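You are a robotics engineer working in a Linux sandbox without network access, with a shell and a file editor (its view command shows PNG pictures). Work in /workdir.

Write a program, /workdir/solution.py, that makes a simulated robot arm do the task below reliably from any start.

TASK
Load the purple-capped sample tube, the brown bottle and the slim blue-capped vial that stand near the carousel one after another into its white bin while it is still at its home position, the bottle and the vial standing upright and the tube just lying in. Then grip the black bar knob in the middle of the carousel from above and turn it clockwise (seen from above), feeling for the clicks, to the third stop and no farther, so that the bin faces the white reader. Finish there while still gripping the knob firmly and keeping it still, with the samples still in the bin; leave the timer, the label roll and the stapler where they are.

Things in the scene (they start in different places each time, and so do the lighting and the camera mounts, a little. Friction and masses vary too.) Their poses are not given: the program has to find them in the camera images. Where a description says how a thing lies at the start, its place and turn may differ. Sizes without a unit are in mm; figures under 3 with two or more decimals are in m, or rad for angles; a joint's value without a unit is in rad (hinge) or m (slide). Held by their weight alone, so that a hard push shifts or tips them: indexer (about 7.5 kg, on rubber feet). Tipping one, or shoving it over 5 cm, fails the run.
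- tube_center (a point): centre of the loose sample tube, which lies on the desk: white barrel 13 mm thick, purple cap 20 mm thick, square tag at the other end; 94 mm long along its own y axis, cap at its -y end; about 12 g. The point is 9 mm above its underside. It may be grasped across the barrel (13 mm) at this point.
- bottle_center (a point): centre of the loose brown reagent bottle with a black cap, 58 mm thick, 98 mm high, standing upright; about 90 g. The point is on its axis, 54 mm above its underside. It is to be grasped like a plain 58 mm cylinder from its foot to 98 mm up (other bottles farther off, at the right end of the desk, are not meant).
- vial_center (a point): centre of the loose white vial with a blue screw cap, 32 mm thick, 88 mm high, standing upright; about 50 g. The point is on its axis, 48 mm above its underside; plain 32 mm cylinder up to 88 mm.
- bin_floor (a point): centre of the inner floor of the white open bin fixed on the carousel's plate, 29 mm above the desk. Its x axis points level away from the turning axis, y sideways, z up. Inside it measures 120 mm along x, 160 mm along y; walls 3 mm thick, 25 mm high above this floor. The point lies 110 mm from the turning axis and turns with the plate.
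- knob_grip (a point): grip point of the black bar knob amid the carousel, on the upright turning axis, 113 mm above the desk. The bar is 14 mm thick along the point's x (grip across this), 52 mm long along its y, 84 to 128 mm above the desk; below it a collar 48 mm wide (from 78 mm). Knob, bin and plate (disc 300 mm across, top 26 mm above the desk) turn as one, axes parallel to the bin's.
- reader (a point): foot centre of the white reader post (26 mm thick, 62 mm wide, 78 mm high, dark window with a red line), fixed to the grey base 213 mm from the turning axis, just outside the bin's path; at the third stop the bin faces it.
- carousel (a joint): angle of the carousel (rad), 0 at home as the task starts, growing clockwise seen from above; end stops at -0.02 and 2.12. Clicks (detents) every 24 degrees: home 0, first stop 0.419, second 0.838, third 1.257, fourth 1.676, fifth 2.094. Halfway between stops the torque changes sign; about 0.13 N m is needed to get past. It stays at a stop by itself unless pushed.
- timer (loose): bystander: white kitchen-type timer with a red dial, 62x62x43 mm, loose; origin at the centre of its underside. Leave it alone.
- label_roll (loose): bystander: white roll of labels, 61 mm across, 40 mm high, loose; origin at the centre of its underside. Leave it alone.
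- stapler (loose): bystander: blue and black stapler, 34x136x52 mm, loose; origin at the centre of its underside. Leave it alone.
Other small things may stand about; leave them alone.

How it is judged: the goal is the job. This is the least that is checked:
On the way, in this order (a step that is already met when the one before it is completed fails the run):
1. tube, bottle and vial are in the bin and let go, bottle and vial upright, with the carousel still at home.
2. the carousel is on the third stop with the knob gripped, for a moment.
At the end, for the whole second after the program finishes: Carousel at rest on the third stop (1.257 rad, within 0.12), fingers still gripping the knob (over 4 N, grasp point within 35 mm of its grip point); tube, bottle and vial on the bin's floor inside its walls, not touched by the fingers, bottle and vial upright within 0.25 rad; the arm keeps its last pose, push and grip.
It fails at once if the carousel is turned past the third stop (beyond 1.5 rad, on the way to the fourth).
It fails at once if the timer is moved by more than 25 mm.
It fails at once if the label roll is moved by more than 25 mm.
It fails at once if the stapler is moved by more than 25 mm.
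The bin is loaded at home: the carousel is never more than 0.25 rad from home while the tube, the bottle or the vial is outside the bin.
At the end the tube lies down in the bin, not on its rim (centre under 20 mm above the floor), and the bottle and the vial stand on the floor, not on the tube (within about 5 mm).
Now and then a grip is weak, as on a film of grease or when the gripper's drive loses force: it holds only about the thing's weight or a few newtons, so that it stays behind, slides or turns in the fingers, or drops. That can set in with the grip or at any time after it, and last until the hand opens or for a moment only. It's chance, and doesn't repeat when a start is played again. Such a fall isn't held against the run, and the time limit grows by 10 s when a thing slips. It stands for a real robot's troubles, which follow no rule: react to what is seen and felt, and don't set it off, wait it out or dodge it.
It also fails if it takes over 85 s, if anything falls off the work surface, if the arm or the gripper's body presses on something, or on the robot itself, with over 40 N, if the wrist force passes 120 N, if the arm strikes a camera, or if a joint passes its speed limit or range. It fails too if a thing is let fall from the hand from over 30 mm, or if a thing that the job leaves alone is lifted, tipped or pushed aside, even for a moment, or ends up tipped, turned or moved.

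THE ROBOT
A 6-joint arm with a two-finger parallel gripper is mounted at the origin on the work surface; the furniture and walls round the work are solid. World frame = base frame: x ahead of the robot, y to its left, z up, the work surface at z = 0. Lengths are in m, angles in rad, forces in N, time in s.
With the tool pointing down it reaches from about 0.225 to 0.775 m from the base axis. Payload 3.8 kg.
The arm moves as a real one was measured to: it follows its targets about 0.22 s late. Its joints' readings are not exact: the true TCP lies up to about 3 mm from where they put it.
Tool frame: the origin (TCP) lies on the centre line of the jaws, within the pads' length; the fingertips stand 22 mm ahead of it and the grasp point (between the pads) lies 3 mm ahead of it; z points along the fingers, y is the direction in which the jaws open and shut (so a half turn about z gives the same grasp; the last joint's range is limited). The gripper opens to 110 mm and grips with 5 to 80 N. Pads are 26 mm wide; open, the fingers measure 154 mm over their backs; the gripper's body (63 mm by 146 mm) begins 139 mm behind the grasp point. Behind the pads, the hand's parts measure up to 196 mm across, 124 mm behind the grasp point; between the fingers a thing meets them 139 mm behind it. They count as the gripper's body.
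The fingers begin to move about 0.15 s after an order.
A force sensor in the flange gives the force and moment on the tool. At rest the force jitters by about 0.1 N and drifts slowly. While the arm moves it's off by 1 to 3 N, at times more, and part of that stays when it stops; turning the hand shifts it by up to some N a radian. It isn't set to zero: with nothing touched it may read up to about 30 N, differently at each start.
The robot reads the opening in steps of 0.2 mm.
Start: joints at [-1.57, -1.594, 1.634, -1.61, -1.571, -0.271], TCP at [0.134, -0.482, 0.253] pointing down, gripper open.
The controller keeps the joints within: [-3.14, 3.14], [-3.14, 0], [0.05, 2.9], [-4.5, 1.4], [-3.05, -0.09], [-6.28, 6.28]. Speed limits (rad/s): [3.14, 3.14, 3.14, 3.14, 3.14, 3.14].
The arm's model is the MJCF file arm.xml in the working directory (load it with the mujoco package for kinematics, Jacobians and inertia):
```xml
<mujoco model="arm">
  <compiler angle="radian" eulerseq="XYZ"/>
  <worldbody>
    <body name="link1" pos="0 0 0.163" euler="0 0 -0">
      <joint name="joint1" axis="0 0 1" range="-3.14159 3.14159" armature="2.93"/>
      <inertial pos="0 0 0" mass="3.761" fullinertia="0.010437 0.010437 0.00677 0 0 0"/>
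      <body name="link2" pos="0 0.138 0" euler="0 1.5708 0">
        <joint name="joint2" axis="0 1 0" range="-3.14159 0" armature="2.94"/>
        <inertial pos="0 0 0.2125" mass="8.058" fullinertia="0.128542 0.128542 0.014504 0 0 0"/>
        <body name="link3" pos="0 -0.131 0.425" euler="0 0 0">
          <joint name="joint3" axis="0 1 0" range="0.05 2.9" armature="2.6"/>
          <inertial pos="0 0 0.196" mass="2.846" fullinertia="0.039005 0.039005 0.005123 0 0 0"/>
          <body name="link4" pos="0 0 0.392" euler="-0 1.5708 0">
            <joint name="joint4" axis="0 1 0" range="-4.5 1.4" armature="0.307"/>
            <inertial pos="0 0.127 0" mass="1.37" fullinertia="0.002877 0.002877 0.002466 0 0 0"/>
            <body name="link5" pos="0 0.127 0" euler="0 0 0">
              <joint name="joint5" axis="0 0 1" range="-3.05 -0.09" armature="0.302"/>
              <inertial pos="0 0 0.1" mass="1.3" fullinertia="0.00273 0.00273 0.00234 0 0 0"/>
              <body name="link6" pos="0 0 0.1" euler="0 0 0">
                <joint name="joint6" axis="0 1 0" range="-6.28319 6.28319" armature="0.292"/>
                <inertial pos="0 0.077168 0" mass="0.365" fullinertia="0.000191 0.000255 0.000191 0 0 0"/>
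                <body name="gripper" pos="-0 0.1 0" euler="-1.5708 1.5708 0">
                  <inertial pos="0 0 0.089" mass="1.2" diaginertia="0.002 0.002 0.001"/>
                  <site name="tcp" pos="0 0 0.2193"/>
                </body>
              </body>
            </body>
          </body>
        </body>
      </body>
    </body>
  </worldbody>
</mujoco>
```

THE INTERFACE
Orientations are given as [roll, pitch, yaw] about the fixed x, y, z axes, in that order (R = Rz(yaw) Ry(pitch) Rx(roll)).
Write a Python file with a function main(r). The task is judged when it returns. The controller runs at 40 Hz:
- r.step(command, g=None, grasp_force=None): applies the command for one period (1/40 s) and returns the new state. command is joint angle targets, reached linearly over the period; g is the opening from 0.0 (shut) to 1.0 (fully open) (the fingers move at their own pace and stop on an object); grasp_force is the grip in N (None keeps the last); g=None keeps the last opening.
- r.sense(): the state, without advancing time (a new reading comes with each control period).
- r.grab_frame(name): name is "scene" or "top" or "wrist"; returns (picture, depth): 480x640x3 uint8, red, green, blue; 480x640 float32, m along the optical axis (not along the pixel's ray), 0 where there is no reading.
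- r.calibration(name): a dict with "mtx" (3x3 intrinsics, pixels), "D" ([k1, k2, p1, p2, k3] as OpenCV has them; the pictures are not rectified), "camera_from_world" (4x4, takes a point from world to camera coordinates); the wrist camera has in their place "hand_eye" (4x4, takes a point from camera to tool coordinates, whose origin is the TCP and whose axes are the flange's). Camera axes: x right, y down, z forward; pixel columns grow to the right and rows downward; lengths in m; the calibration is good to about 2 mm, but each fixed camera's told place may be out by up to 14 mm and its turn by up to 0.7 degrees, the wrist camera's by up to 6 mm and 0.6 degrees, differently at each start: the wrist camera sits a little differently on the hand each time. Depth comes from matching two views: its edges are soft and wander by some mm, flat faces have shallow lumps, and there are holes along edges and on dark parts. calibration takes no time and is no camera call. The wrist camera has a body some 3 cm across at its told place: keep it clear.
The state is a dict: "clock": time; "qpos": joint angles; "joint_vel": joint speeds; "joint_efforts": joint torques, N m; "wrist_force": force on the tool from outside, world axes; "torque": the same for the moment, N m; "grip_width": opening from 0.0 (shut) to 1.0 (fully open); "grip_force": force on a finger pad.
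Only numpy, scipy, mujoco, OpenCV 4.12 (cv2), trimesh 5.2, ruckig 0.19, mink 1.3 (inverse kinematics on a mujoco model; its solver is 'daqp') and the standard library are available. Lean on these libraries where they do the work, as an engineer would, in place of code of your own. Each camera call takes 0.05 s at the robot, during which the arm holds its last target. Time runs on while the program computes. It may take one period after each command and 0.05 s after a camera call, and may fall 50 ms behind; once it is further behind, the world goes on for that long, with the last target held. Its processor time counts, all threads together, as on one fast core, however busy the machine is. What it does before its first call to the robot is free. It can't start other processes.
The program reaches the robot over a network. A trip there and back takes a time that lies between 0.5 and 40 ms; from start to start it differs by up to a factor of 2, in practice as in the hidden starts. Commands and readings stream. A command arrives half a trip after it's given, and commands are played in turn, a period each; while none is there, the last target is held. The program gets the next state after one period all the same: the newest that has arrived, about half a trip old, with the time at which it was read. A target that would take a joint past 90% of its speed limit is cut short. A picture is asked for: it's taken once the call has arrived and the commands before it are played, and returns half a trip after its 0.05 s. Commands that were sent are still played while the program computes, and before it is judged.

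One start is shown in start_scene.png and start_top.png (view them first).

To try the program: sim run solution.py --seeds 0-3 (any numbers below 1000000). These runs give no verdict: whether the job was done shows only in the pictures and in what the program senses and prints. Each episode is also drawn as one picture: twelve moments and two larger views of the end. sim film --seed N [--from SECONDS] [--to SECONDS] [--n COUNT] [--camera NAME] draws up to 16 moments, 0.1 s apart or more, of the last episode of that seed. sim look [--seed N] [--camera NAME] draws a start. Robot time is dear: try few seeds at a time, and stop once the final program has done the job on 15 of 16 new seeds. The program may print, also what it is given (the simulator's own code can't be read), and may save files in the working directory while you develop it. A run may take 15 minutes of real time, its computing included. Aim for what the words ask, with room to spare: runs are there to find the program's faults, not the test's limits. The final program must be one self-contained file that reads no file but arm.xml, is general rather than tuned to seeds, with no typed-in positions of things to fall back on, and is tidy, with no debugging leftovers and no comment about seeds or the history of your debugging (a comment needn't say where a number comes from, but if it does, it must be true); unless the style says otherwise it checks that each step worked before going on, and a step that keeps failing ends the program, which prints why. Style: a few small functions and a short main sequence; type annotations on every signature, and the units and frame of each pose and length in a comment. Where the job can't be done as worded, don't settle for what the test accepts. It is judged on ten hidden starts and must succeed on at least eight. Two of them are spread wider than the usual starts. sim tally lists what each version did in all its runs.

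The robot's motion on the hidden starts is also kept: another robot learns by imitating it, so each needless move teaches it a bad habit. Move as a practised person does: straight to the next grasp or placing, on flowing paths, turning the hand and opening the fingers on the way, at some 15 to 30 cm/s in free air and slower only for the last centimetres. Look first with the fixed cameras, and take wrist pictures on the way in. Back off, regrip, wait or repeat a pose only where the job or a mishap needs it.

View /workdir/start_scene.png

View /workdir/start_top.png

```bash
cd /workdir; ls -la; cat arm.xml; sim --help; sim run --help; sim look --help; sim film --help; nproc; python -V
```

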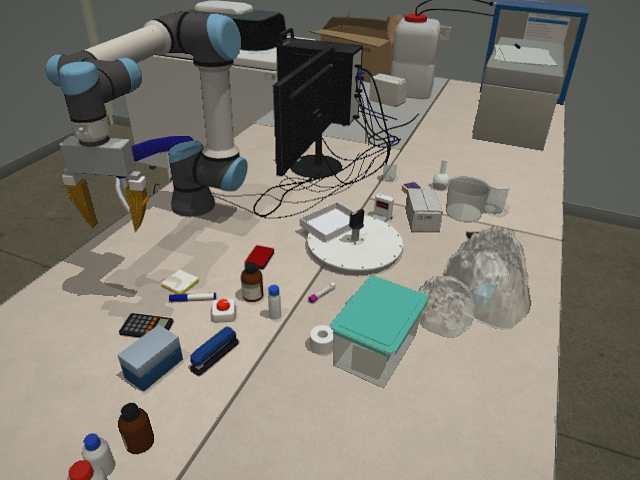

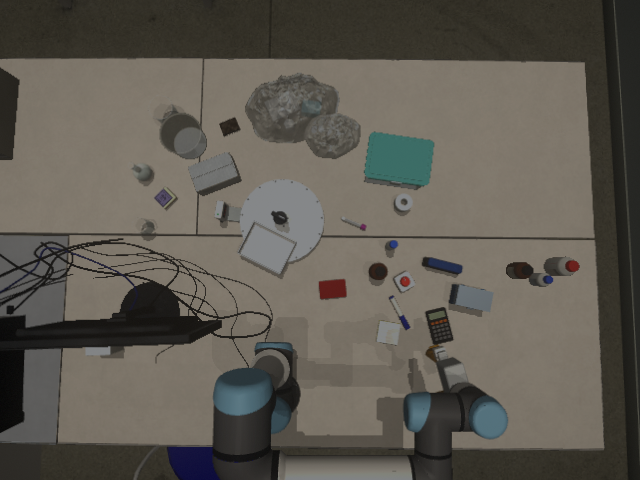

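```text
total 792
drwxr-xr-x  3 agent agent   4096 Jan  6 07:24 .
drwxr-xr-x 23 root  root    4096 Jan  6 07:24 ..
-rw-r--r--  1 agent agent   1907 Jan  1  1970 arm.xml
drwxr-xr-x  2 agent agent   4096 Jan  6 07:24 pics
-rw-r--r--  1 agent agent 473400 Jan  1  1970 start_scene.png
-rw-r--r--  1 agent agent 318863 Jan  1  1970 start_top.png
<mujoco model="arm">
  <compiler angle="radian" eulerseq="XYZ"/>
  <worldbody>
    <body name="link1" pos="0 0 0.163" euler="0 0 -0">
      <joint name="joint1" axis="0 0 1" range="-3.14159 3.14159" armature="2.93"/>
      <inertial pos="0 0 0" mass="3.761" fullinertia="0.010437 0.010437 0.00677 0 0 0"/>
      <body name="link2" pos="0 0.138 0" euler="0 1.5708 0">
        <joint name="joint2" axis="0 1 0" range="-3.14159 0" armature="2.94"/>
        <inertial pos="0 0 0.2125" mass="8.058" fullinertia="0.128542 0.128542 0.014504 0 0 0"/>
        <body name="link3" pos="0 -0.131 0.425" euler="0 0 0">
          <joint name="joint3" axis="0 1 0" range="0.05 2.9" armature="2.6"/>
          <inertial pos="0 0 0.196" mass="2.846" fullinertia="0.039005 0.039005 0.005123 0 0 0"/>
          <body name="link4" pos="0 0 0.392" euler="-0 1.5708 0">
            <joint name="joint4" axis="0 1 0" range="-4.5 1.4" armature="0.307"/>
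            <inertial pos="0 0.127 0" mass="1.37" fullinertia="0.002877 0.002877 0.002466 0 0 0"/>
            <body name="link5" pos="0 0.127 0" euler="0 0 0">
              <joint name="joint5" axis="0 0 1" range="-3.05 -0.09" armature="0.302"/>
              <inertial pos="0 0 0.1" mass="1.3" fullinertia="0.00273 0.00273 0.00234 0 0 0"/>
              <body name="link6" pos="0 0 0.1" euler="0 0 0">
                <joint name="joint6" axis="0 1 0" range="-6.28319 6.28319" armature="0.292"/>
                <inertial pos="0 0.077168 0" mass="0.365" fullinertia="0.000191 0.000255 0.000191 0 0 0"/>
                <body name="gripper" pos="-0 0.1 0" euler="-1.5708 1.5708 0">
                  <inertial pos="0 0 0.089" mass="1.2" diaginertia="0.002 0.002 0.001"/>
                  <site name="tcp" pos="0 0 0.2193"/>
                </body>
              </body>
            </body>
          </body>
        </body>
      </body>
    </body>
  </worldbody>
</mujoco>usage: sim [-h] {run,look,film,tally} ...

positional arguments:
  {run,look,film,tally}

options:
  -h, --help            show this help message and exit
usage: sim run [-h] [--seeds SEEDS] [--film] program

positional arguments:
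  program

options:
  -h, --help     show this help message and exit
  --seeds SEEDS
  --film
usage: sim look [-h] [--seed SEED] [--camera CAMERA]

options:
  -h, --help       show this help message and exit
  --seed SEED
  --camera CAMERA
usage: sim film [-h] [--seed SEED] [--from START] [--to STOP] [--n N]
                [--camera CAMERA]

options:
  -h, --help       show this help message and exit
  --seed SEED
  --from START
  --to STOP
  --n N
  --camera CAMERA
4
Python 3.13.15
```

```bash
cd /workdir; mkdir -p data; cat > probe.py <<'E'
import numpy as np, pickle, time, os, glob
def main(r):
    d={'state':r.sense()}
    for n in ('scene','top','wrist'):
        d[n]=r.grab_frame(n); d[n+'_cal']=r.calibration(n)
    d['top2']=r.grab_frame('top')
    k=len(glob.glob('/workdir/data/p*.pkl'))
    print(os.getcwd(), d['state'], d['top_cal'], d['scene_cal'], d['wrist_cal'], [a for a in dir(r) if not a.startswith('_')])
    pickle.dump(d,open(f'/workdir/data/p{time.time():.3f}.pkl','wb'))
E
time sim run probe.py --seeds 0-1; ls data pics; sim look --seed 2 --camera top
```

```text
seed 0: ran (1.63 s)
  peaks (forces smoothed over 0.04 s; joint_speed as a share of its limit): {'wrist_N': 0.03, 'joint_speed': 0.0}
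  printed:
    /workdir {'clock': 0.0, 'qpos': array([-1.570308, -1.594308,  1.633812, -1.610304, -1.5708  , -0.27132 ]), 'joint_vel': array([ 0.00156913, -0.00131803, -0.00373512, -0.00127904, -0.00320367,
            0.00016221]), 'joint_efforts': array([ 3.25639692e-03, -2.33430133e+01, -2.45639783e+01, -2.81262958e+00,
           -5.62996197e-03,  1.28440880e-03]), 'wrist_force': array([ 2.71647733,  5.05241303, -8.45203283]), 'torque': array([ 0.17097718, -0.17529605, -0.04918926]), 'grip_force': 0.0, 'grip_width': 1.000425339366516} {'mtx': array([[399.63185524,   0.        , 320.243933  ],
           [  0.        , 399.63185524, 239.68199489],
           [  0.        ,   0.        ,   1.        ]]), 'D': array([-0.01733601,  0.        ,  0.        ,  0.        ,  0.        ]), 'camera_from_world': array([[-3.02027173e-03, -9.99994820e-01,  1.11229416e-03,
            -1.25317826e-01],
           [-9.95335728e-01,  2.89894292e-03, -9.64281360e-02,
             5.52456671e-01],
           [ 9.64244120e-02, -1.39834529e-03, -9.95339328e-01,
             1.35757442e+00],
           [ 0.00000000e+00,  0.00000000e+00,  0.00000000e+00,
             1.00000000e+00]])} {'mtx': array([[503.9682257 ,   0.        , 319.65743783],
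           [  0.        , 503.9682257 , 236.00462382],
           [  0.        ,   0.        ,   1.        ]]), 'D': array([-0.04276285,  0.        ,  0.        ,  0.        ,  0.        ]), 'camera_from_world': array([[ 0.92949092,  0.36799185, -0.02507234, -0.41891027],
           [ 0.17862489, -0.50856671, -0.84229036, -0.07648911],
           [-0.32270695,  0.7784227 , -0.53844064,  1.79426354],
           [ 0.        ,  0.        ,  0.        ,  1.        ]])} {'mtx': array([[390.80327402,   0.        , 314.81806311],
           [  0.        , 390.80327402, 239.81559999],
           [  0.        ,   0.        ,   1.        ]]), 'D': array([-0.07357025,  0.        ,  0.        ,  0.        ,  0.        ]), 'hand_eye': array([[ 1.67778804e-04,  9.79249822e-01,  2.02656750e-01,
            -6.59864756e-02],
           [-9.99999562e-01, -2.23019162e-05,  9.35660310e-04,
             7.52173445e-03],
           [ 9.20764826e-04, -2.02656818e-01,  9.79249389e-01,
            -1.99783034e-01],
           [ 0.00000000e+00,  0.00000000e+00,  0.00000000e+00,
             1.00000000e+00]])} ['IKError', 'calibration', 'grab_frame', 'sense', 'step']
seed 1: ran (1.6 s)
  peaks (forces smoothed over 0.04 s; joint_speed as a share of its limit): {'wrist_N': 0.03, 'joint_speed': 0.0}
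  printed:
    /workdir {'clock': 0.0, 'qpos': array([-1.570296, -1.594296,  1.6338  , -1.610304, -1.5708  , -0.271296]), 'joint_vel': array([-8.75811279e-04,  4.05480352e-04, -3.21365707e-03,  4.52920714e-05,
            3.59984896e-03,  3.24717306e-03]), 'joint_efforts': array([ 4.00574202e-03, -2.33475446e+01, -2.45622680e+01, -2.81211641e+00,
           -1.81146611e-03,  3.12009936e-03]), 'wrist_force': array([ 0.70579242, -4.93686248, -2.18271542]), 'torque': array([-0.05543065,  0.00123013, -0.01116199]), 'grip_force': 0.0, 'grip_width': 1.000425339366516} {'mtx': array([[399.63185524,   0.        , 320.243933  ],
           [  0.        , 399.63185524, 239.68199489],
           [  0.        ,   0.        ,   1.        ]]), 'D': array([-0.01733601,  0.        ,  0.        ,  0.        ,  0.        ]), 'camera_from_world': array([[-1.89811137e-02, -9.99819838e-01, -9.47978763e-05,
            -1.24781635e-01],
           [-9.97179645e-01,  1.89378766e-02, -7.26230853e-02,
             5.11064646e-01],
           [ 7.26117966e-02, -1.28393653e-03, -9.97359453e-01,
             1.36031197e+00],
           [ 0.00000000e+00,  0.00000000e+00,  0.00000000e+00,
             1.00000000e+00]])} {'mtx': array([[503.9682257 ,   0.        , 319.65743783],
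           [  0.        , 503.9682257 , 236.00462382],
           [  0.        ,   0.        ,   1.        ]]), 'D': array([-0.04276285,  0.        ,  0.        ,  0.        ,  0.        ]), 'camera_from_world': array([[ 0.92958506,  0.36859527,  0.0030244 , -0.46914102],
           [ 0.20504021, -0.5102514 , -0.83522573, -0.10850715],
           [-0.30631705,  0.77703348, -0.54989893,  1.7737657 ],
           [ 0.        ,  0.        ,  0.        ,  1.        ]])} {'mtx': array([[390.80327402,   0.        , 314.81806311],
           [  0.        , 390.80327402, 239.81559999],
           [  0.        ,   0.        ,   1.        ]]), 'D': array([-0.07357025,  0.        ,  0.        ,  0.        ,  0.        ]), 'hand_eye': array([[ 1.67778804e-04,  9.79249822e-01,  2.02656750e-01,
            -6.59862759e-02],
           [-9.99999562e-01, -2.23019162e-05,  9.35660310e-04,
             7.51868143e-03],
           [ 9.20764826e-04, -2.02656818e-01,  9.79249389e-01,
            -1.99780611e-01],
           [ 0.00000000e+00,  0.00000000e+00,  0.00000000e+00,
             1.00000000e+00]])} ['IKError', 'calibration', 'grab_frame', 'sense', 'step']
2 run
data:
p1799220305.195.pkl
p1799220305.242.pkl

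pics:
picture: /workdir/pics/look_1.png

real	0m19.842s
user	0m0.067s
sys	0m0.012s
```

```bash
cd /workdir; sim run probe.py --seeds 2-9 | grep ^seed; cat > viz.py <<'E'
import pickle,glob,cv2,numpy as np
fs=sorted(glob.glob('data/p*.pkl'))
ims=[]
for f in fs:
    d=pickle.load(open(f,'rb'))
    ims.append(cv2.resize(d['top'][0][130:370,170:490,::-1],None,fx=2,fy=2,interpolation=cv2.INTER_CUBIC))
cv2.imwrite('pics/a.png',np.vstack([np.hstack(ims[i:i+3]) for i in (0,3,6)]))
d=pickle.load(open(fs[0],'rb'))
o=[]
for n in ('scene','top','wrist'):
    z=d[n][1]; lo,hi=np.percentile(z[z>0],[5,80])
    c=cv2.applyColorMap(np.clip((z-lo)/(hi-lo)*255,0,255).astype(np.uint8),cv2.COLORMAP_TURBO); c[z==0]=0
    o.append(np.vstack([d[n][0][...,::-1],c]))
cv2.imwrite('pics/b.png',np.hstack(o))
E
python viz.py; ls data
```

View /workdir/pics/a.png

View /workdir/pics/b.png

```text
seed 2: ran (1.61 s)
seed 3: ran (1.66 s)
seed 4: ran (1.61 s)
seed 5: ran (1.62 s)
seed 6: ran (1.64 s)
seed 7: ran (1.66 s)
seed 8: ran (1.63 s)
seed 9: ran (1.66 s)
p1799220305.195.pkl
p1799220305.242.pkl
p1799220336.249.pkl
p1799220339.634.pkl
p1799220341.107.pkl
p1799220341.895.pkl
p1799220352.766.pkl
p1799220356.466.pkl
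p1799220357.051.pkl
p1799220358.790.pkl
```

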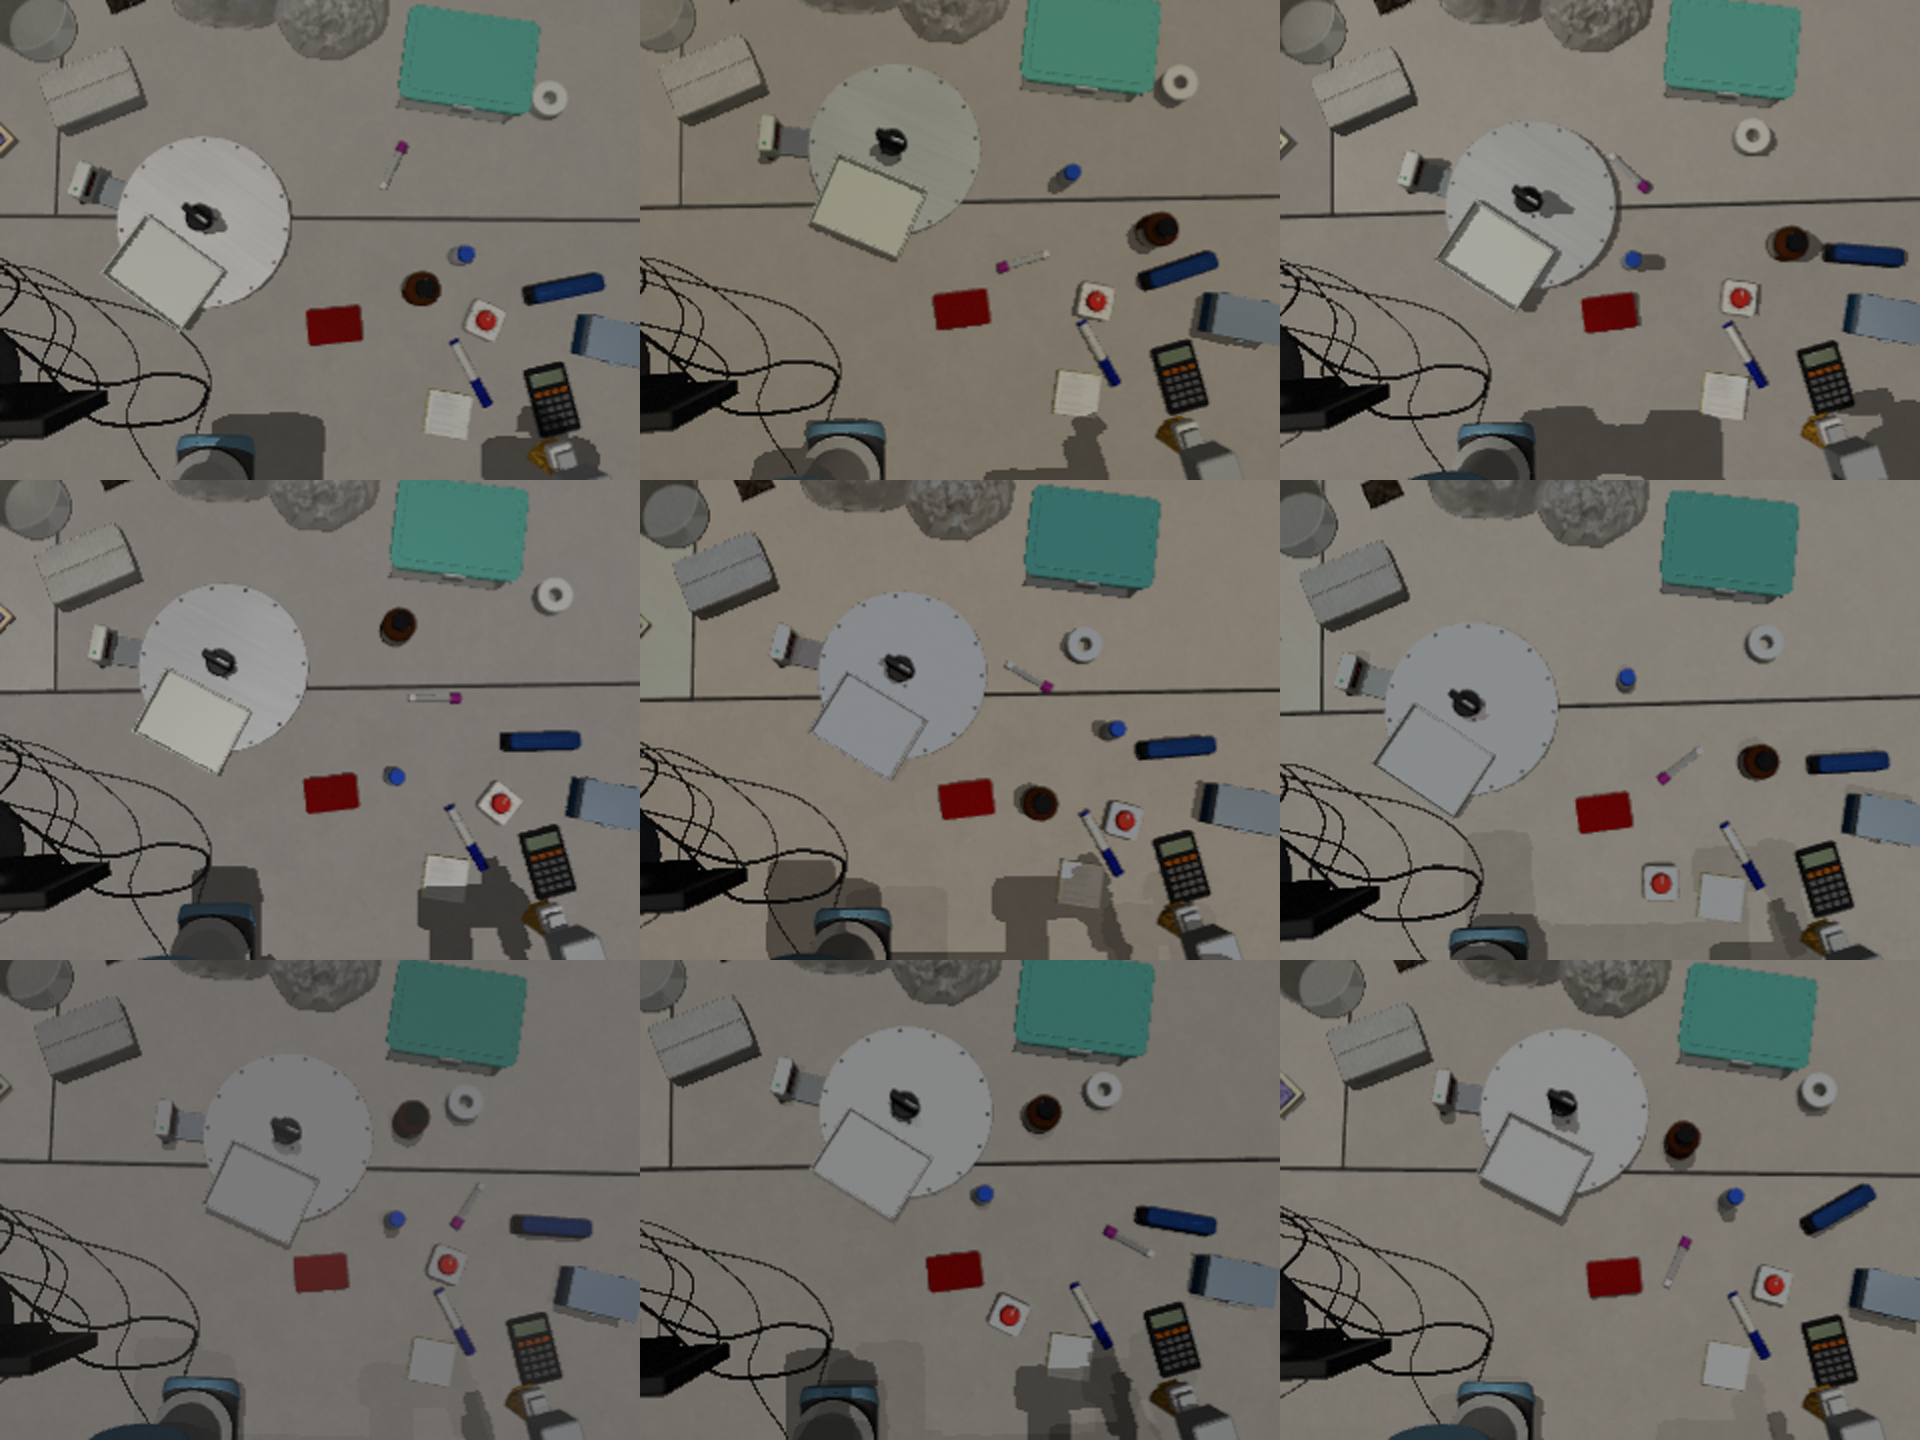

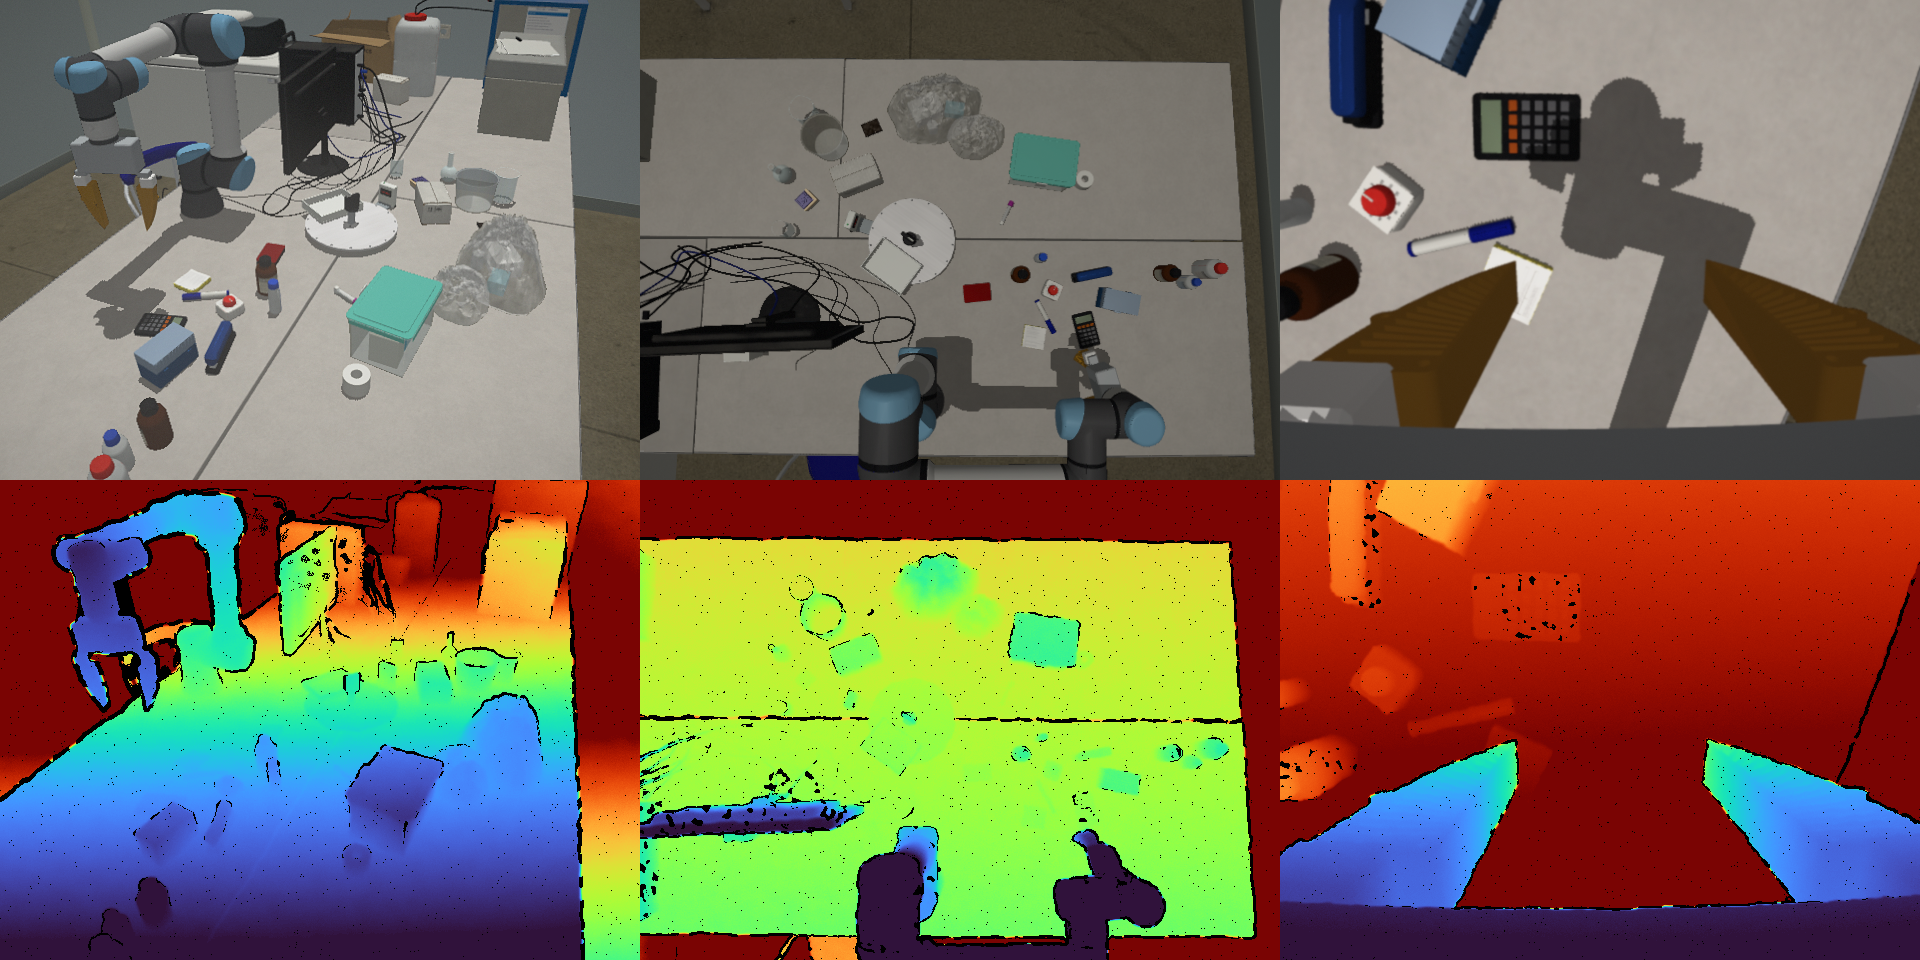

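```bash
cd /workdir; cat > viz2.py <<'E'
import pickle,glob,cv2,numpy as np, mujoco
fs=sorted(glob.glob('data/p*.pkl'))
m=mujoco.MjModel.from_xml_path('arm.xml'); dd=mujoco.MjData(m)
def fk(q):
    dd.qpos[:]=q; mujoco.mj_kinematics(m,dd); T=np.eye(4); T[:3,:3]=dd.site_xmat[0].reshape(3,3); T[:3,3]=dd.site_xpos[0]; return T
def cloud(z,c,T):
    u,v=np.meshgrid(np.arange(640.),np.arange(480.))
    n=cv2.undistortPoints(np.stack([u,v],-1).reshape(-1,1,2),c['mtx'],c['D']).reshape(480,640,2)
    P=np.dstack([n*z[...,None],z]); return P@T[:3,:3].T+T[:3,3]
def plane(P,ok):
    p=P[ok&(abs(P[...,2])<.04)&(P[...,0]>0)&(P[...,0]<.9)&(abs(P[...,1]+.1)<.6)]
    A=np.c_[p[:,:2],np.ones(len(p))]; k=np.ones(len(p),bool)
    for t in (.015,.008,.005,.005):
        w=np.linalg.lstsq(A[k],p[k,2],rcond=None)[0]; e=p[:,2]-A@w; k=abs(e)<t
    return w,e[k].std()
if __name__=='__main__':
  o=[]
  for i,f in enumerate(fs):
    d=pickle.load(open(f,'rb'))
    for n in ('top','scene','wrist'):
        c=d[n+'_cal']; T=np.linalg.inv(c['camera_from_world']) if n!='wrist' else fk(d['state']['qpos'])@c['hand_eye']
        P=cloud(d[n][1],c,T); w,s=plane(P,d[n][1]>0); print(i,n,T[:3,3].round(3),(w*1000).round(1),round(s*1000,2), round(1000*(w@[.4,-.2,1]),1))
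        if n=='top' and i<4:
            h=P[...,2]-P[...,0]*w[0]-P[...,1]*w[1]-w[2]
            c=cv2.applyColorMap(np.clip((h+.01)/.14*255,0,255).astype(np.uint8),cv2.COLORMAP_TURBO); c[d[n][1]==0]=0
            o.append(cv2.resize(c[130:370,170:490],None,fx=3,fy=3,interpolation=cv2.INTER_NEAREST))
  print(fk(d['state']['qpos']).round(3))
  cv2.imwrite('pics/a.png',np.vstack([np.hstack(o[:2]),np.hstack(o[2:])]))
E
python viz2.py
```

View /workdir/pics/a.png

```text
0 top [ 0.419 -0.125  1.405] [-5.2  2.3  5.5] 2.51 3.0
0 scene [ 0.982 -1.281  0.891] [-10.6  11.   30.5] 2.27 24.0
0 wrist [ 0.159 -0.543  0.453] [10.2  3.3  3.3] 0.95 6.7
1 top [ 0.408 -0.133  1.394] [-4.8 10.   0.5] 2.51 -3.4
1 scene [ 1.002 -1.261  0.886] [-0.5  7.5 -0.7] 2.32 -2.4
1 wrist [ 0.159 -0.543  0.453] [4.3 2.4 2.9] 0.96 4.1
2 top [ 0.402 -0.144  1.432] [0.7 4.8 9. ] 2.53 8.3
2 scene [ 0.975 -1.275  0.892] [-1.7 10.9  5.7] 2.33 2.8
2 wrist [ 0.159 -0.543  0.453] [-1.4 -2.1  1.6] 0.95 1.4
3 top [ 0.416 -0.144  1.425] [-6.3 -7.1  3.8] 2.54 2.7
3 scene [ 0.987 -1.262  0.897] [  1.2  -3.3 -14.1] 2.35 -13.0
3 wrist [ 0.159 -0.543  0.453] [6.5 3.1 3.9] 0.95 5.8
4 top [ 0.389 -0.137  1.419] [-4.3  1.  -5. ] 2.54 -6.9
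4 scene [ 0.993 -1.249  0.889] [-7.1 -3.8  0.9] 2.31 -1.2
4 wrist [ 0.159 -0.543  0.453] [ 2.5 -1.5 -2.3] 0.96 -1.0
5 top [ 0.412 -0.136  1.387] [-7.8  3.  -2.4] 2.5 -6.1
5 scene [ 0.993 -1.253  0.915] [-8.8 -0.  10.4] 2.33 6.9
5 wrist [ 0.159 -0.543  0.453] [ 3.7  2.8 -3.4] 0.96 -2.5
6 top [ 0.393 -0.154  1.426] [ 0.8 -5.8  5. ] 2.52 6.4
6 scene [ 1.002 -1.247  0.915] [1.9 2.5 5.9] 2.33 6.2
6 wrist [ 0.159 -0.543  0.453] [5.  3.1 6.2] 0.95 7.6
7 top [ 0.408 -0.128  1.393] [ 8.1  2.  -7.9] 2.52 -5.0
7 scene [ 0.966 -1.268  0.883] [-8.   4.9  8.7] 2.34 4.5
7 wrist [ 0.159 -0.543  0.453] [-1.2  4.4  5.8] 0.94 4.5
8 top [ 0.392 -0.137  1.422] [-0.3 -0.3 -2.6] 2.53 -2.6
8 scene [ 0.974 -1.245  0.888] [ 0.5 10.3  7.7] 2.31 5.8
8 wrist [ 0.159 -0.543  0.453] [ 2.8 -7.4 -0.5] 0.95 2.0
9 top [ 0.388 -0.134  1.419] [-3.7  0.6  8.8] 2.53 7.2
9 scene [ 0.972 -1.257  0.906] [  6.6  -5.9 -18.6] 2.32 -14.8
9 wrist [ 0.159 -0.543  0.453] [-2.3 -0.2  3.2] 0.95 2.3
[[-0.268  0.963  0.     0.134]
 [ 0.963  0.268  0.    -0.482]
 [ 0.     0.    -1.     0.253]
 [ 0.     0.     0.     1.   ]]
```

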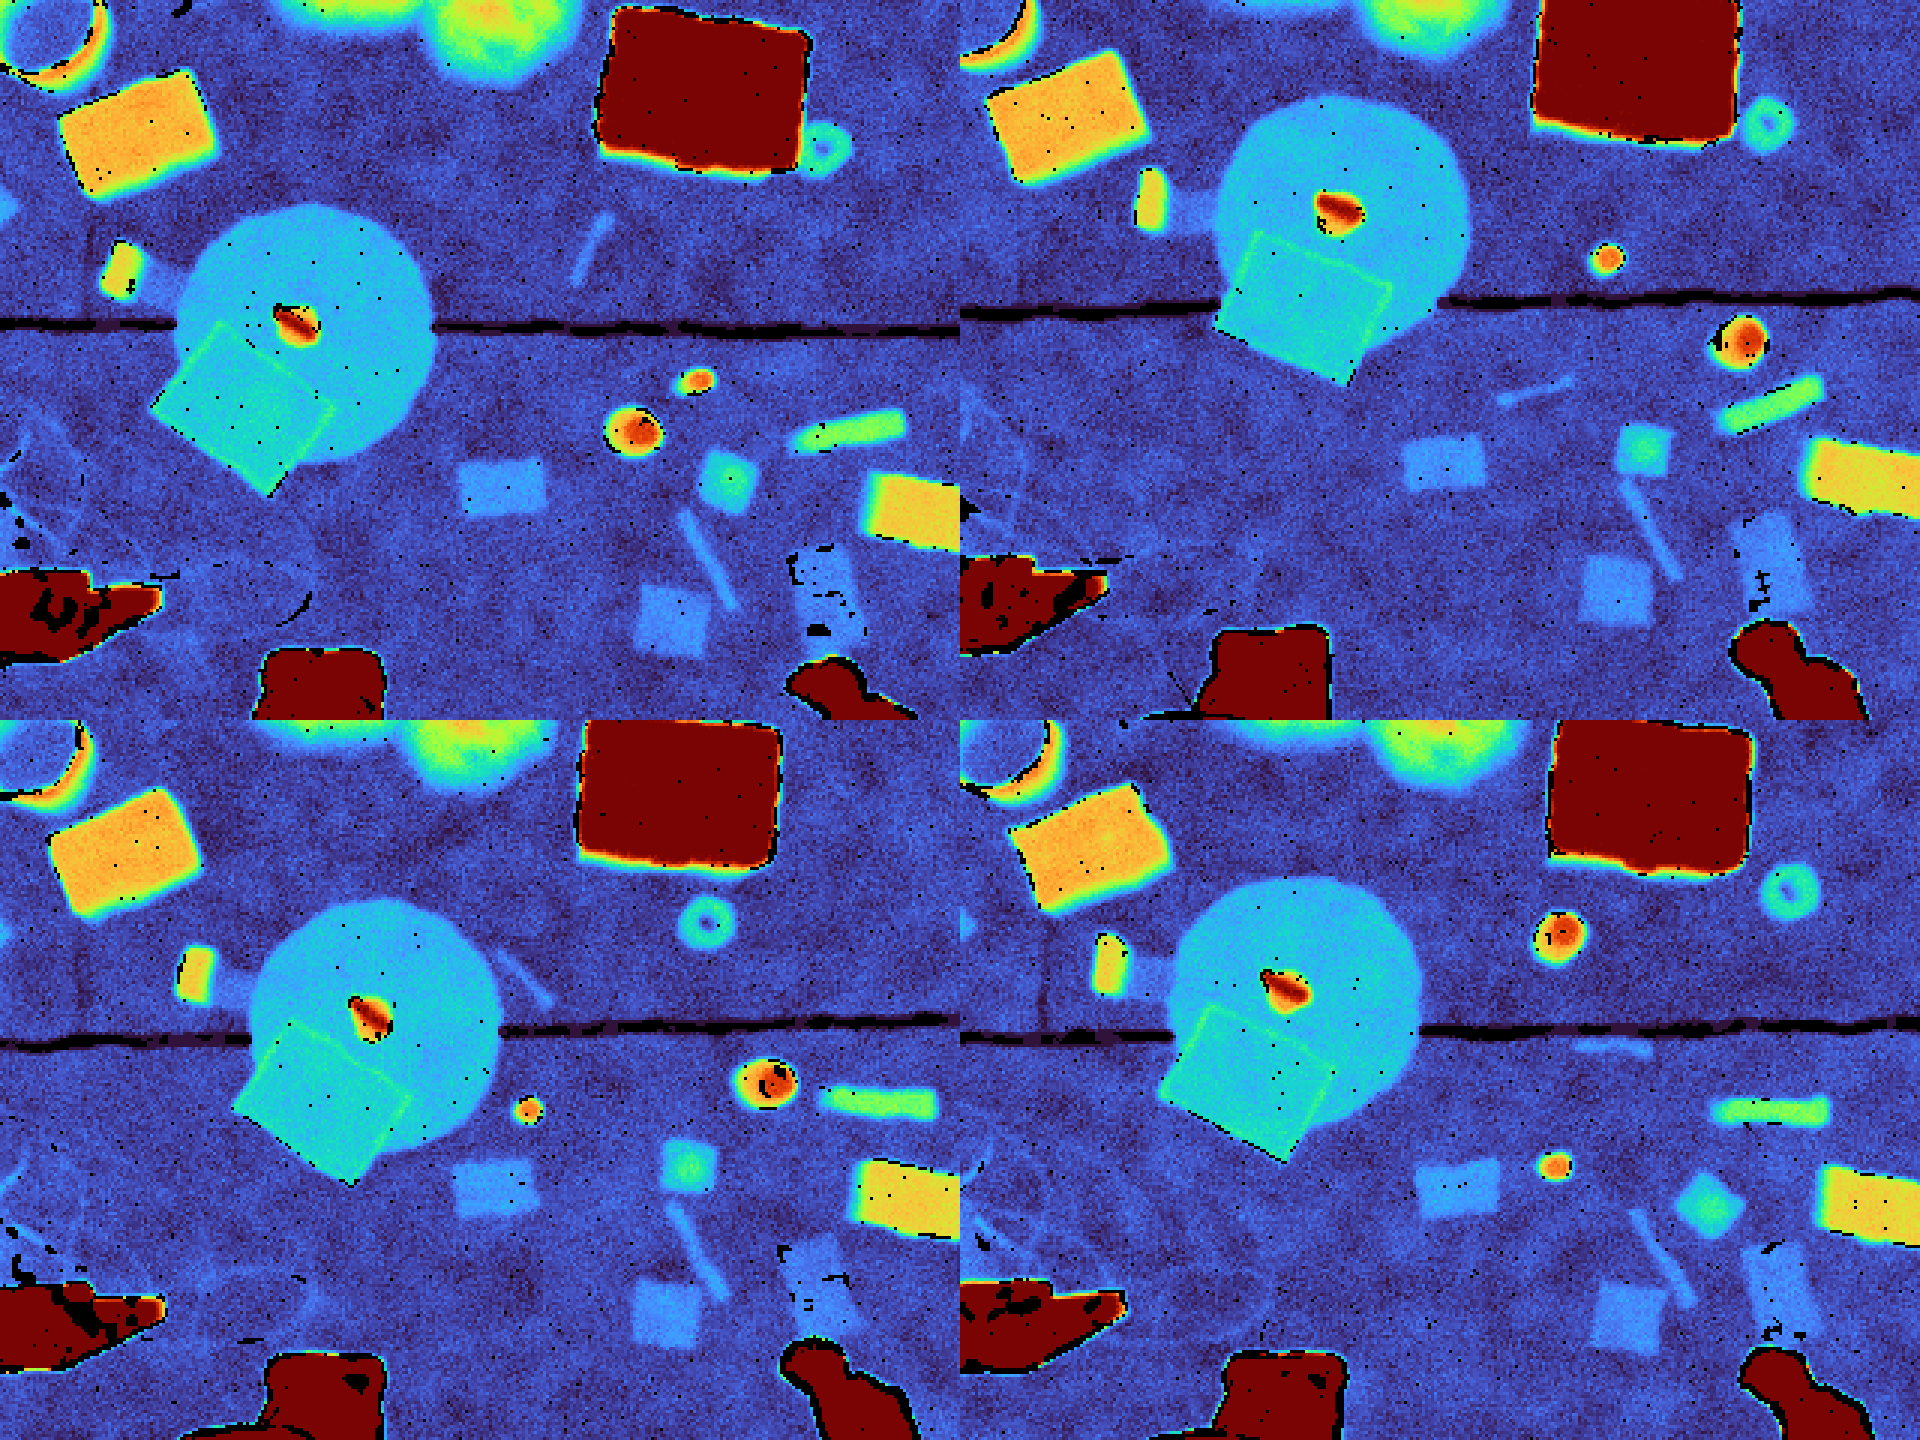

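```bash
cd /workdir; cat > viz3.py <<'E'
from viz2 import *
np.set_printoptions(suppress=True,linewidth=200)
for i,f in enumerate(fs):
    d=pickle.load(open(f,'rb')); c=d['wrist_cal']; rgb,z=d['wrist']
    P=cloud(z,c,c['hand_eye']); hsv=cv2.cvtColor(rgb,cv2.COLOR_RGB2HSV)
    k=(z>0)&(z<.3)&(hsv[...,1]>120)&(hsv[...,0]>10)&(hsv[...,0]<30)
    k=cv2.erode(k.astype(np.uint8),np.ones((3,3)))>0
    if i==0:
        p=P[k&(P[...,1]>0)]
        for z0 in np.arange(.03,-.13,-.01):
            s=p[abs(p[:,2]-z0)<.002]
            if len(s): print(round(z0,3),len(s),(np.percentile(s[:,:2],[1,99],axis=0).T*1000).round(1).tolist())
        im=np.full((900,1400,3),255,np.uint8)
        kk=(z>0)&(z<.3)
        for q,col in zip(P[kk],rgb[kk]):
            a,b=int(q[1]*4000+450),int(q[2]*4000+750)
            if 0<=a<900 and 0<=b<900: im[b,a]=col[::-1]
            a=int(q[0]*4000+1200)
            if 900<=a<1400 and 0<=b<900: im[b,a]=col[::-1]
        cv2.imwrite('pics/a.png',im)
    m_=(hsv[...,1]>120)&(hsv[...,0]>10)&(hsv[...,0]<30)
    n,lab,st,_=cv2.connectedComponentsWithStats(m_.astype(np.uint8))
    o=[]
    for j in sorted(np.argsort(-st[1:,4])[:2]+1,key=lambda j:st[j,0]):
        v,u=np.nonzero(lab==j); t=v<=v.min()+1; o.append((u[t].mean().round(1),v.min(),(P[k&(lab==j)].mean(0)*1000).round(1)))
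    print(i,o)
# colours
cr=[]
for f in fs[:10]:
    d=pickle.load(open(f,'rb')); c=d['top_cal']; rgb,z=d['top']
    P=cloud(z,c,np.linalg.inv(c['camera_from_world'])); w,s=plane(P,z>0); h=P[...,2]-P[...,0]*w[0]-P[...,1]*w[1]-w[2]
    hsv=cv2.cvtColor(rgb,cv2.COLOR_RGB2HSV)
    k=(hsv[...,1]>70)&(P[...,0]>.1)&(P[...,0]<.8)&(P[...,1]>-.95)&(P[...,1]<.3)&(z>0)&(hsv[...,2]>20)
    n,lab,st,_=cv2.connectedComponentsWithStats(k.astype(np.uint8))
    print('desk',np.median(rgb[150:300,300:450].reshape(-1,3),0))
    if f in (fs[0],fs[1],fs[6]):
      for j in range(1,n):
        if st[j,4]>8: print('  ',st[j,4],np.median(hsv[lab==j],0),np.median(rgb[lab==j],0),np.median(P[lab==j],0)[:2].round(3),np.percentile(h[lab==j],[50,90]).round(3))
E
python viz3.py
```

View /workdir/pics/a.png

```text
0.01 52 [[-8.4, 13.8], [52.8, 58.0]]
-0.0 96 [[-8.4, 13.7], [52.6, 62.4]]
-0.01 136 [[-8.5, 13.6], [52.4, 68.2]]
-0.02 208 [[-8.8, 14.3], [52.5, 73.5]]
-0.03 241 [[-9.1, 14.9], [52.5, 75.8]]
-0.04 302 [[-9.0, 14.9], [52.6, 78.9]]
-0.05 368 [[-9.0, 14.7], [52.7, 81.4]]
-0.06 483 [[-9.0, 13.5], [52.1, 87.2]]
-0.07 616 [[-9.1, 14.5], [52.2, 88.6]]
-0.08 751 [[-9.3, 14.2], [52.2, 88.2]]
-0.09 1064 [[-9.3, 15.3], [52.0, 89.8]]
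-0.1 811 [[-9.6, 11.5], [51.6, 83.6]]
0 [(np.float64(232.4), np.int64(262), array([ -3.6,  62.2, -72.8])), (np.float64(428.5), np.int64(260), array([ -3. , -65.4, -69.9]))]
1 [(np.float64(223.0), np.int64(260), array([ -4.2,  67.6, -71. ])), (np.float64(419.7), np.int64(259), array([ -4.2, -59.9, -69.2]))]
2 [(np.float64(233.0), np.int64(262), array([ -3.3,  63. , -69.5])), (np.float64(428.1), np.int64(262), array([ -1.8, -64.2, -68.3]))]
3 [(np.float64(228.5), np.int64(257), array([ -7.1,  63.6, -72.7])), (np.float64(427.8), np.int64(256), array([ -6.2, -63.7, -70.5]))]
4 [(np.float64(219.3), np.int64(236), array([-12.1,  62.3, -66.1])), (np.float64(430.8), np.int64(248), array([-10.6, -64.8, -64.1]))]
5 [(np.float64(230.2), np.int64(253), array([ -8.4,  63.7, -63.6])), (np.float64(425.1), np.int64(251), array([ -8.4, -63.7, -62. ]))]
6 [(np.float64(230.8), np.int64(259), array([ -6.7,  62.5, -76.1])), (np.float64(431.0), np.int64(257), array([ -6.3, -66.1, -73.1]))]
7 [(np.float64(227.0), np.int64(258), array([ -6.5,  65. , -71.1])), (np.float64(426.3), np.int64(257), array([ -6.7, -61.9, -70.1]))]
8 [(np.float64(227.3), np.int64(258), array([ -7.2,  62.2, -78.2])), (np.float64(434.1), np.int64(256), array([ -6.1, -65.7, -70.9]))]
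9 [(np.float64(227.0), np.int64(258), array([ -5.6,  65.6, -71.1])), (np.float64(424.3), np.int64(258), array([ -4.5, -61.7, -70.7]))]
desk [124. 121. 113.]
   1496 [ 83. 116. 125.] [ 68. 125. 112.] [ 0.763 -0.406] [0.138 0.142]
   27 [156. 179.  94.] [94. 28. 83.] [ 0.683 -0.306] [0.014 0.018]
   12 [  2.5 150.5  37. ] [37. 19. 18.] [0.618 0.232] [0.047 0.052]
   57 [112. 200. 121.] [ 26.  52. 121.] [ 0.491 -0.398] [0.09  0.099]
   221 [ 11. 217.  40.] [40. 18.  6.] [ 0.44  -0.812] [0.074 0.088]
   150 [ 11. 219.  43.] [43. 20.  6.] [ 0.429 -0.32 ] [0.078 0.089]
   315 [110. 199.  73.] [16. 36. 73.] [ 0.432 -0.579] [0.05  0.055]
   71 [113. 189. 103.] [ 27.  46. 103.] [ 0.404 -0.902] [0.086 0.097]
   497 [  0. 237.  86.] [86.  7.  6.] [ 0.372 -0.184] [0.017 0.021]
   82 [  2.  206.5 133. ] [133.   32.   26.5] [ 0.378 -0.438] [0.039 0.045]
   90 [105. 188.  45.] [12. 29. 45.] [ 0.354 -0.599] [0.036 0.05 ]
   78 [117. 227.  78.] [ 9. 16. 78.] [ 0.254 -0.434] [0.015 0.02 ]
   59 [ 12. 213.  84.] [84. 41. 13.] [ 0.258 -0.554] [0.014 0.018]
   100 [ 19. 212.  74.] [74. 54. 15.] [ 0.202 -0.445] [0.306 0.347]
   213 [100.  98.  68.] [41. 59. 68.] [ 0.209 -0.007] [0.207 0.221]
   2441 [100.  98. 102.] [ 64.  89. 102.] [0.196 0.01 ] [0.629 0.645]
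   17 [ 18. 160.  53.] [53. 39. 16.] [ 0.141 -0.429] [0.438 0.535]
   935 [100.  97. 110.] [ 68.  96. 110.] [ 0.152 -0.336] [0.601 0.611]
   1302 [100.  96. 127.] [ 79. 111. 127.] [ 0.145 -0.468] [0.628 0.631]
desk [125. 118. 105.]
   1813 [ 80. 115. 128.] [ 70. 128. 108.] [ 0.755 -0.386] [0.138 0.142]
   19 [  4. 145.  41.] [41. 22. 18.] [0.658 0.144] [0.041 0.054]
   56 [112. 198. 116.] [ 25.  52. 116.] [ 0.579 -0.352] [0.092 0.098]
   135 [ 10. 222.  37.] [37. 15.  4.] [ 0.475 -0.493] [0.079 0.09 ]
   13 [16. 77. 44.] [44. 39. 30.] [ 0.478 -0.475] [0.008 0.012]
   85 [  2. 219.  83.] [83. 24. 17.] [ 0.44  -0.939] [0.123 0.13 ]
   171 [ 10. 224.  35.] [35. 14.  4.] [ 0.428 -0.796] [0.077 0.086]
   305 [109. 200.  68.] [15. 34. 68.] [ 0.416 -0.54 ] [0.047 0.054]
   14 [ 15.  113.   35.5] [35.5 27.5 19.5] [ 0.414 -0.785] [0.009 0.014]
   28 [158.  187.5  91. ] [91. 24. 73.] [ 0.426 -0.239] [0.013 0.02 ]
   63 [112. 188.  92.] [25. 44. 92.] [ 0.396 -0.881] [0.092 0.099]
   513 [  0. 243.  87.] [87.  5.  4.] [ 0.356 -0.166] [0.015 0.019]
   87 [  2. 211. 136.] [136.  32.  24.] [ 0.366 -0.395] [0.037 0.043]
   73 [104. 189.  28.] [ 7. 18. 28.] [ 0.342 -0.577] [0.043 0.059]
   72 [118. 231.  71.] [ 7.  13.5 71. ] [ 0.242 -0.419] [0.013 0.017]
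   55 [ 12. 227.  83.] [83. 37.  9.] [ 0.245 -0.538] [0.014 0.018]
   114 [ 19.  218.5  61. ] [61. 42.  9.] [ 0.193 -0.432] [0.319 0.351]
   193 [ 97.  85. 104.] [ 69.  95. 104.] [0.193 0.003] [0.206 0.218]
   2377 [97. 86. 97.] [65. 90. 97.] [0.179 0.017] [0.627 0.643]
   837 [ 97.  86. 101.] [ 67.  92. 101.] [ 0.14  -0.327] [0.6   0.608]
   1207 [ 97.  84. 119.] [ 80. 110. 119.] [ 0.134 -0.459] [0.626 0.629]
   17 [98. 84. 50.] [34. 46. 50.] [ 0.127 -0.035] [0.52  0.537]
desk [130. 126. 115.]
desk [124. 120. 114.]
desk [132. 124. 112.]
desk [132. 128. 119.]
desk [114. 110. 106.]
   1542 [ 86. 109.  98.] [56. 98. 92.] [ 0.761 -0.405] [0.137 0.141]
   69 [ 9. 78. 47.] [47. 36. 32.] [ 0.627 -0.329] [0.075 0.084]
   41 [114. 167. 124.] [ 42.  58. 124.] [ 0.458 -0.312] [0.091 0.098]
   24 [156. 137.  86.] [86.  38.  77.5] [ 0.458 -0.428] [0.016 0.022]
   271 [113. 128.  73.] [36. 45. 73.] [ 0.455 -0.592] [0.05  0.055]
   103 [ 9. 85. 44.] [44. 34. 29.] [ 0.435 -0.819] [0.081 0.089]
   63 [115. 149.  85.] [35. 43. 85.] [ 0.408 -0.906] [0.091 0.097]
   471 [  1. 157.  84.] [84. 33. 32.] [ 0.364 -0.191] [0.016 0.02 ]
   75 [  1. 162. 119.] [119.  43.  39.] [ 0.384 -0.406] [0.041 0.046]
   63 [120. 136.  73.] [34. 34. 73.] [ 0.253 -0.443] [0.016 0.021]
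   48 [ 10.  153.5  80. ] [80. 46. 31.] [ 0.254 -0.564] [0.014 0.018]
   180 [102.  97.  96.] [59. 82. 96.] [ 0.198 -0.01 ] [0.207 0.219]
   82 [ 17. 127.  59.] [59. 46. 29.] [ 0.2   -0.453] [0.317 0.348]
   2236 [101. 104.  94.] [55. 79. 94.] [0.182 0.002] [0.628 0.642]
   806 [102.  98. 100.] [ 60.  84. 100.] [ 0.143 -0.345] [0.6   0.607]
   1214 [101.  98. 120.] [ 73.  102.5 120. ] [ 0.14  -0.475] [0.626 0.629]
desk [116. 112. 105.]
desk [125. 121. 113.]
desk [138. 128. 113.]
```

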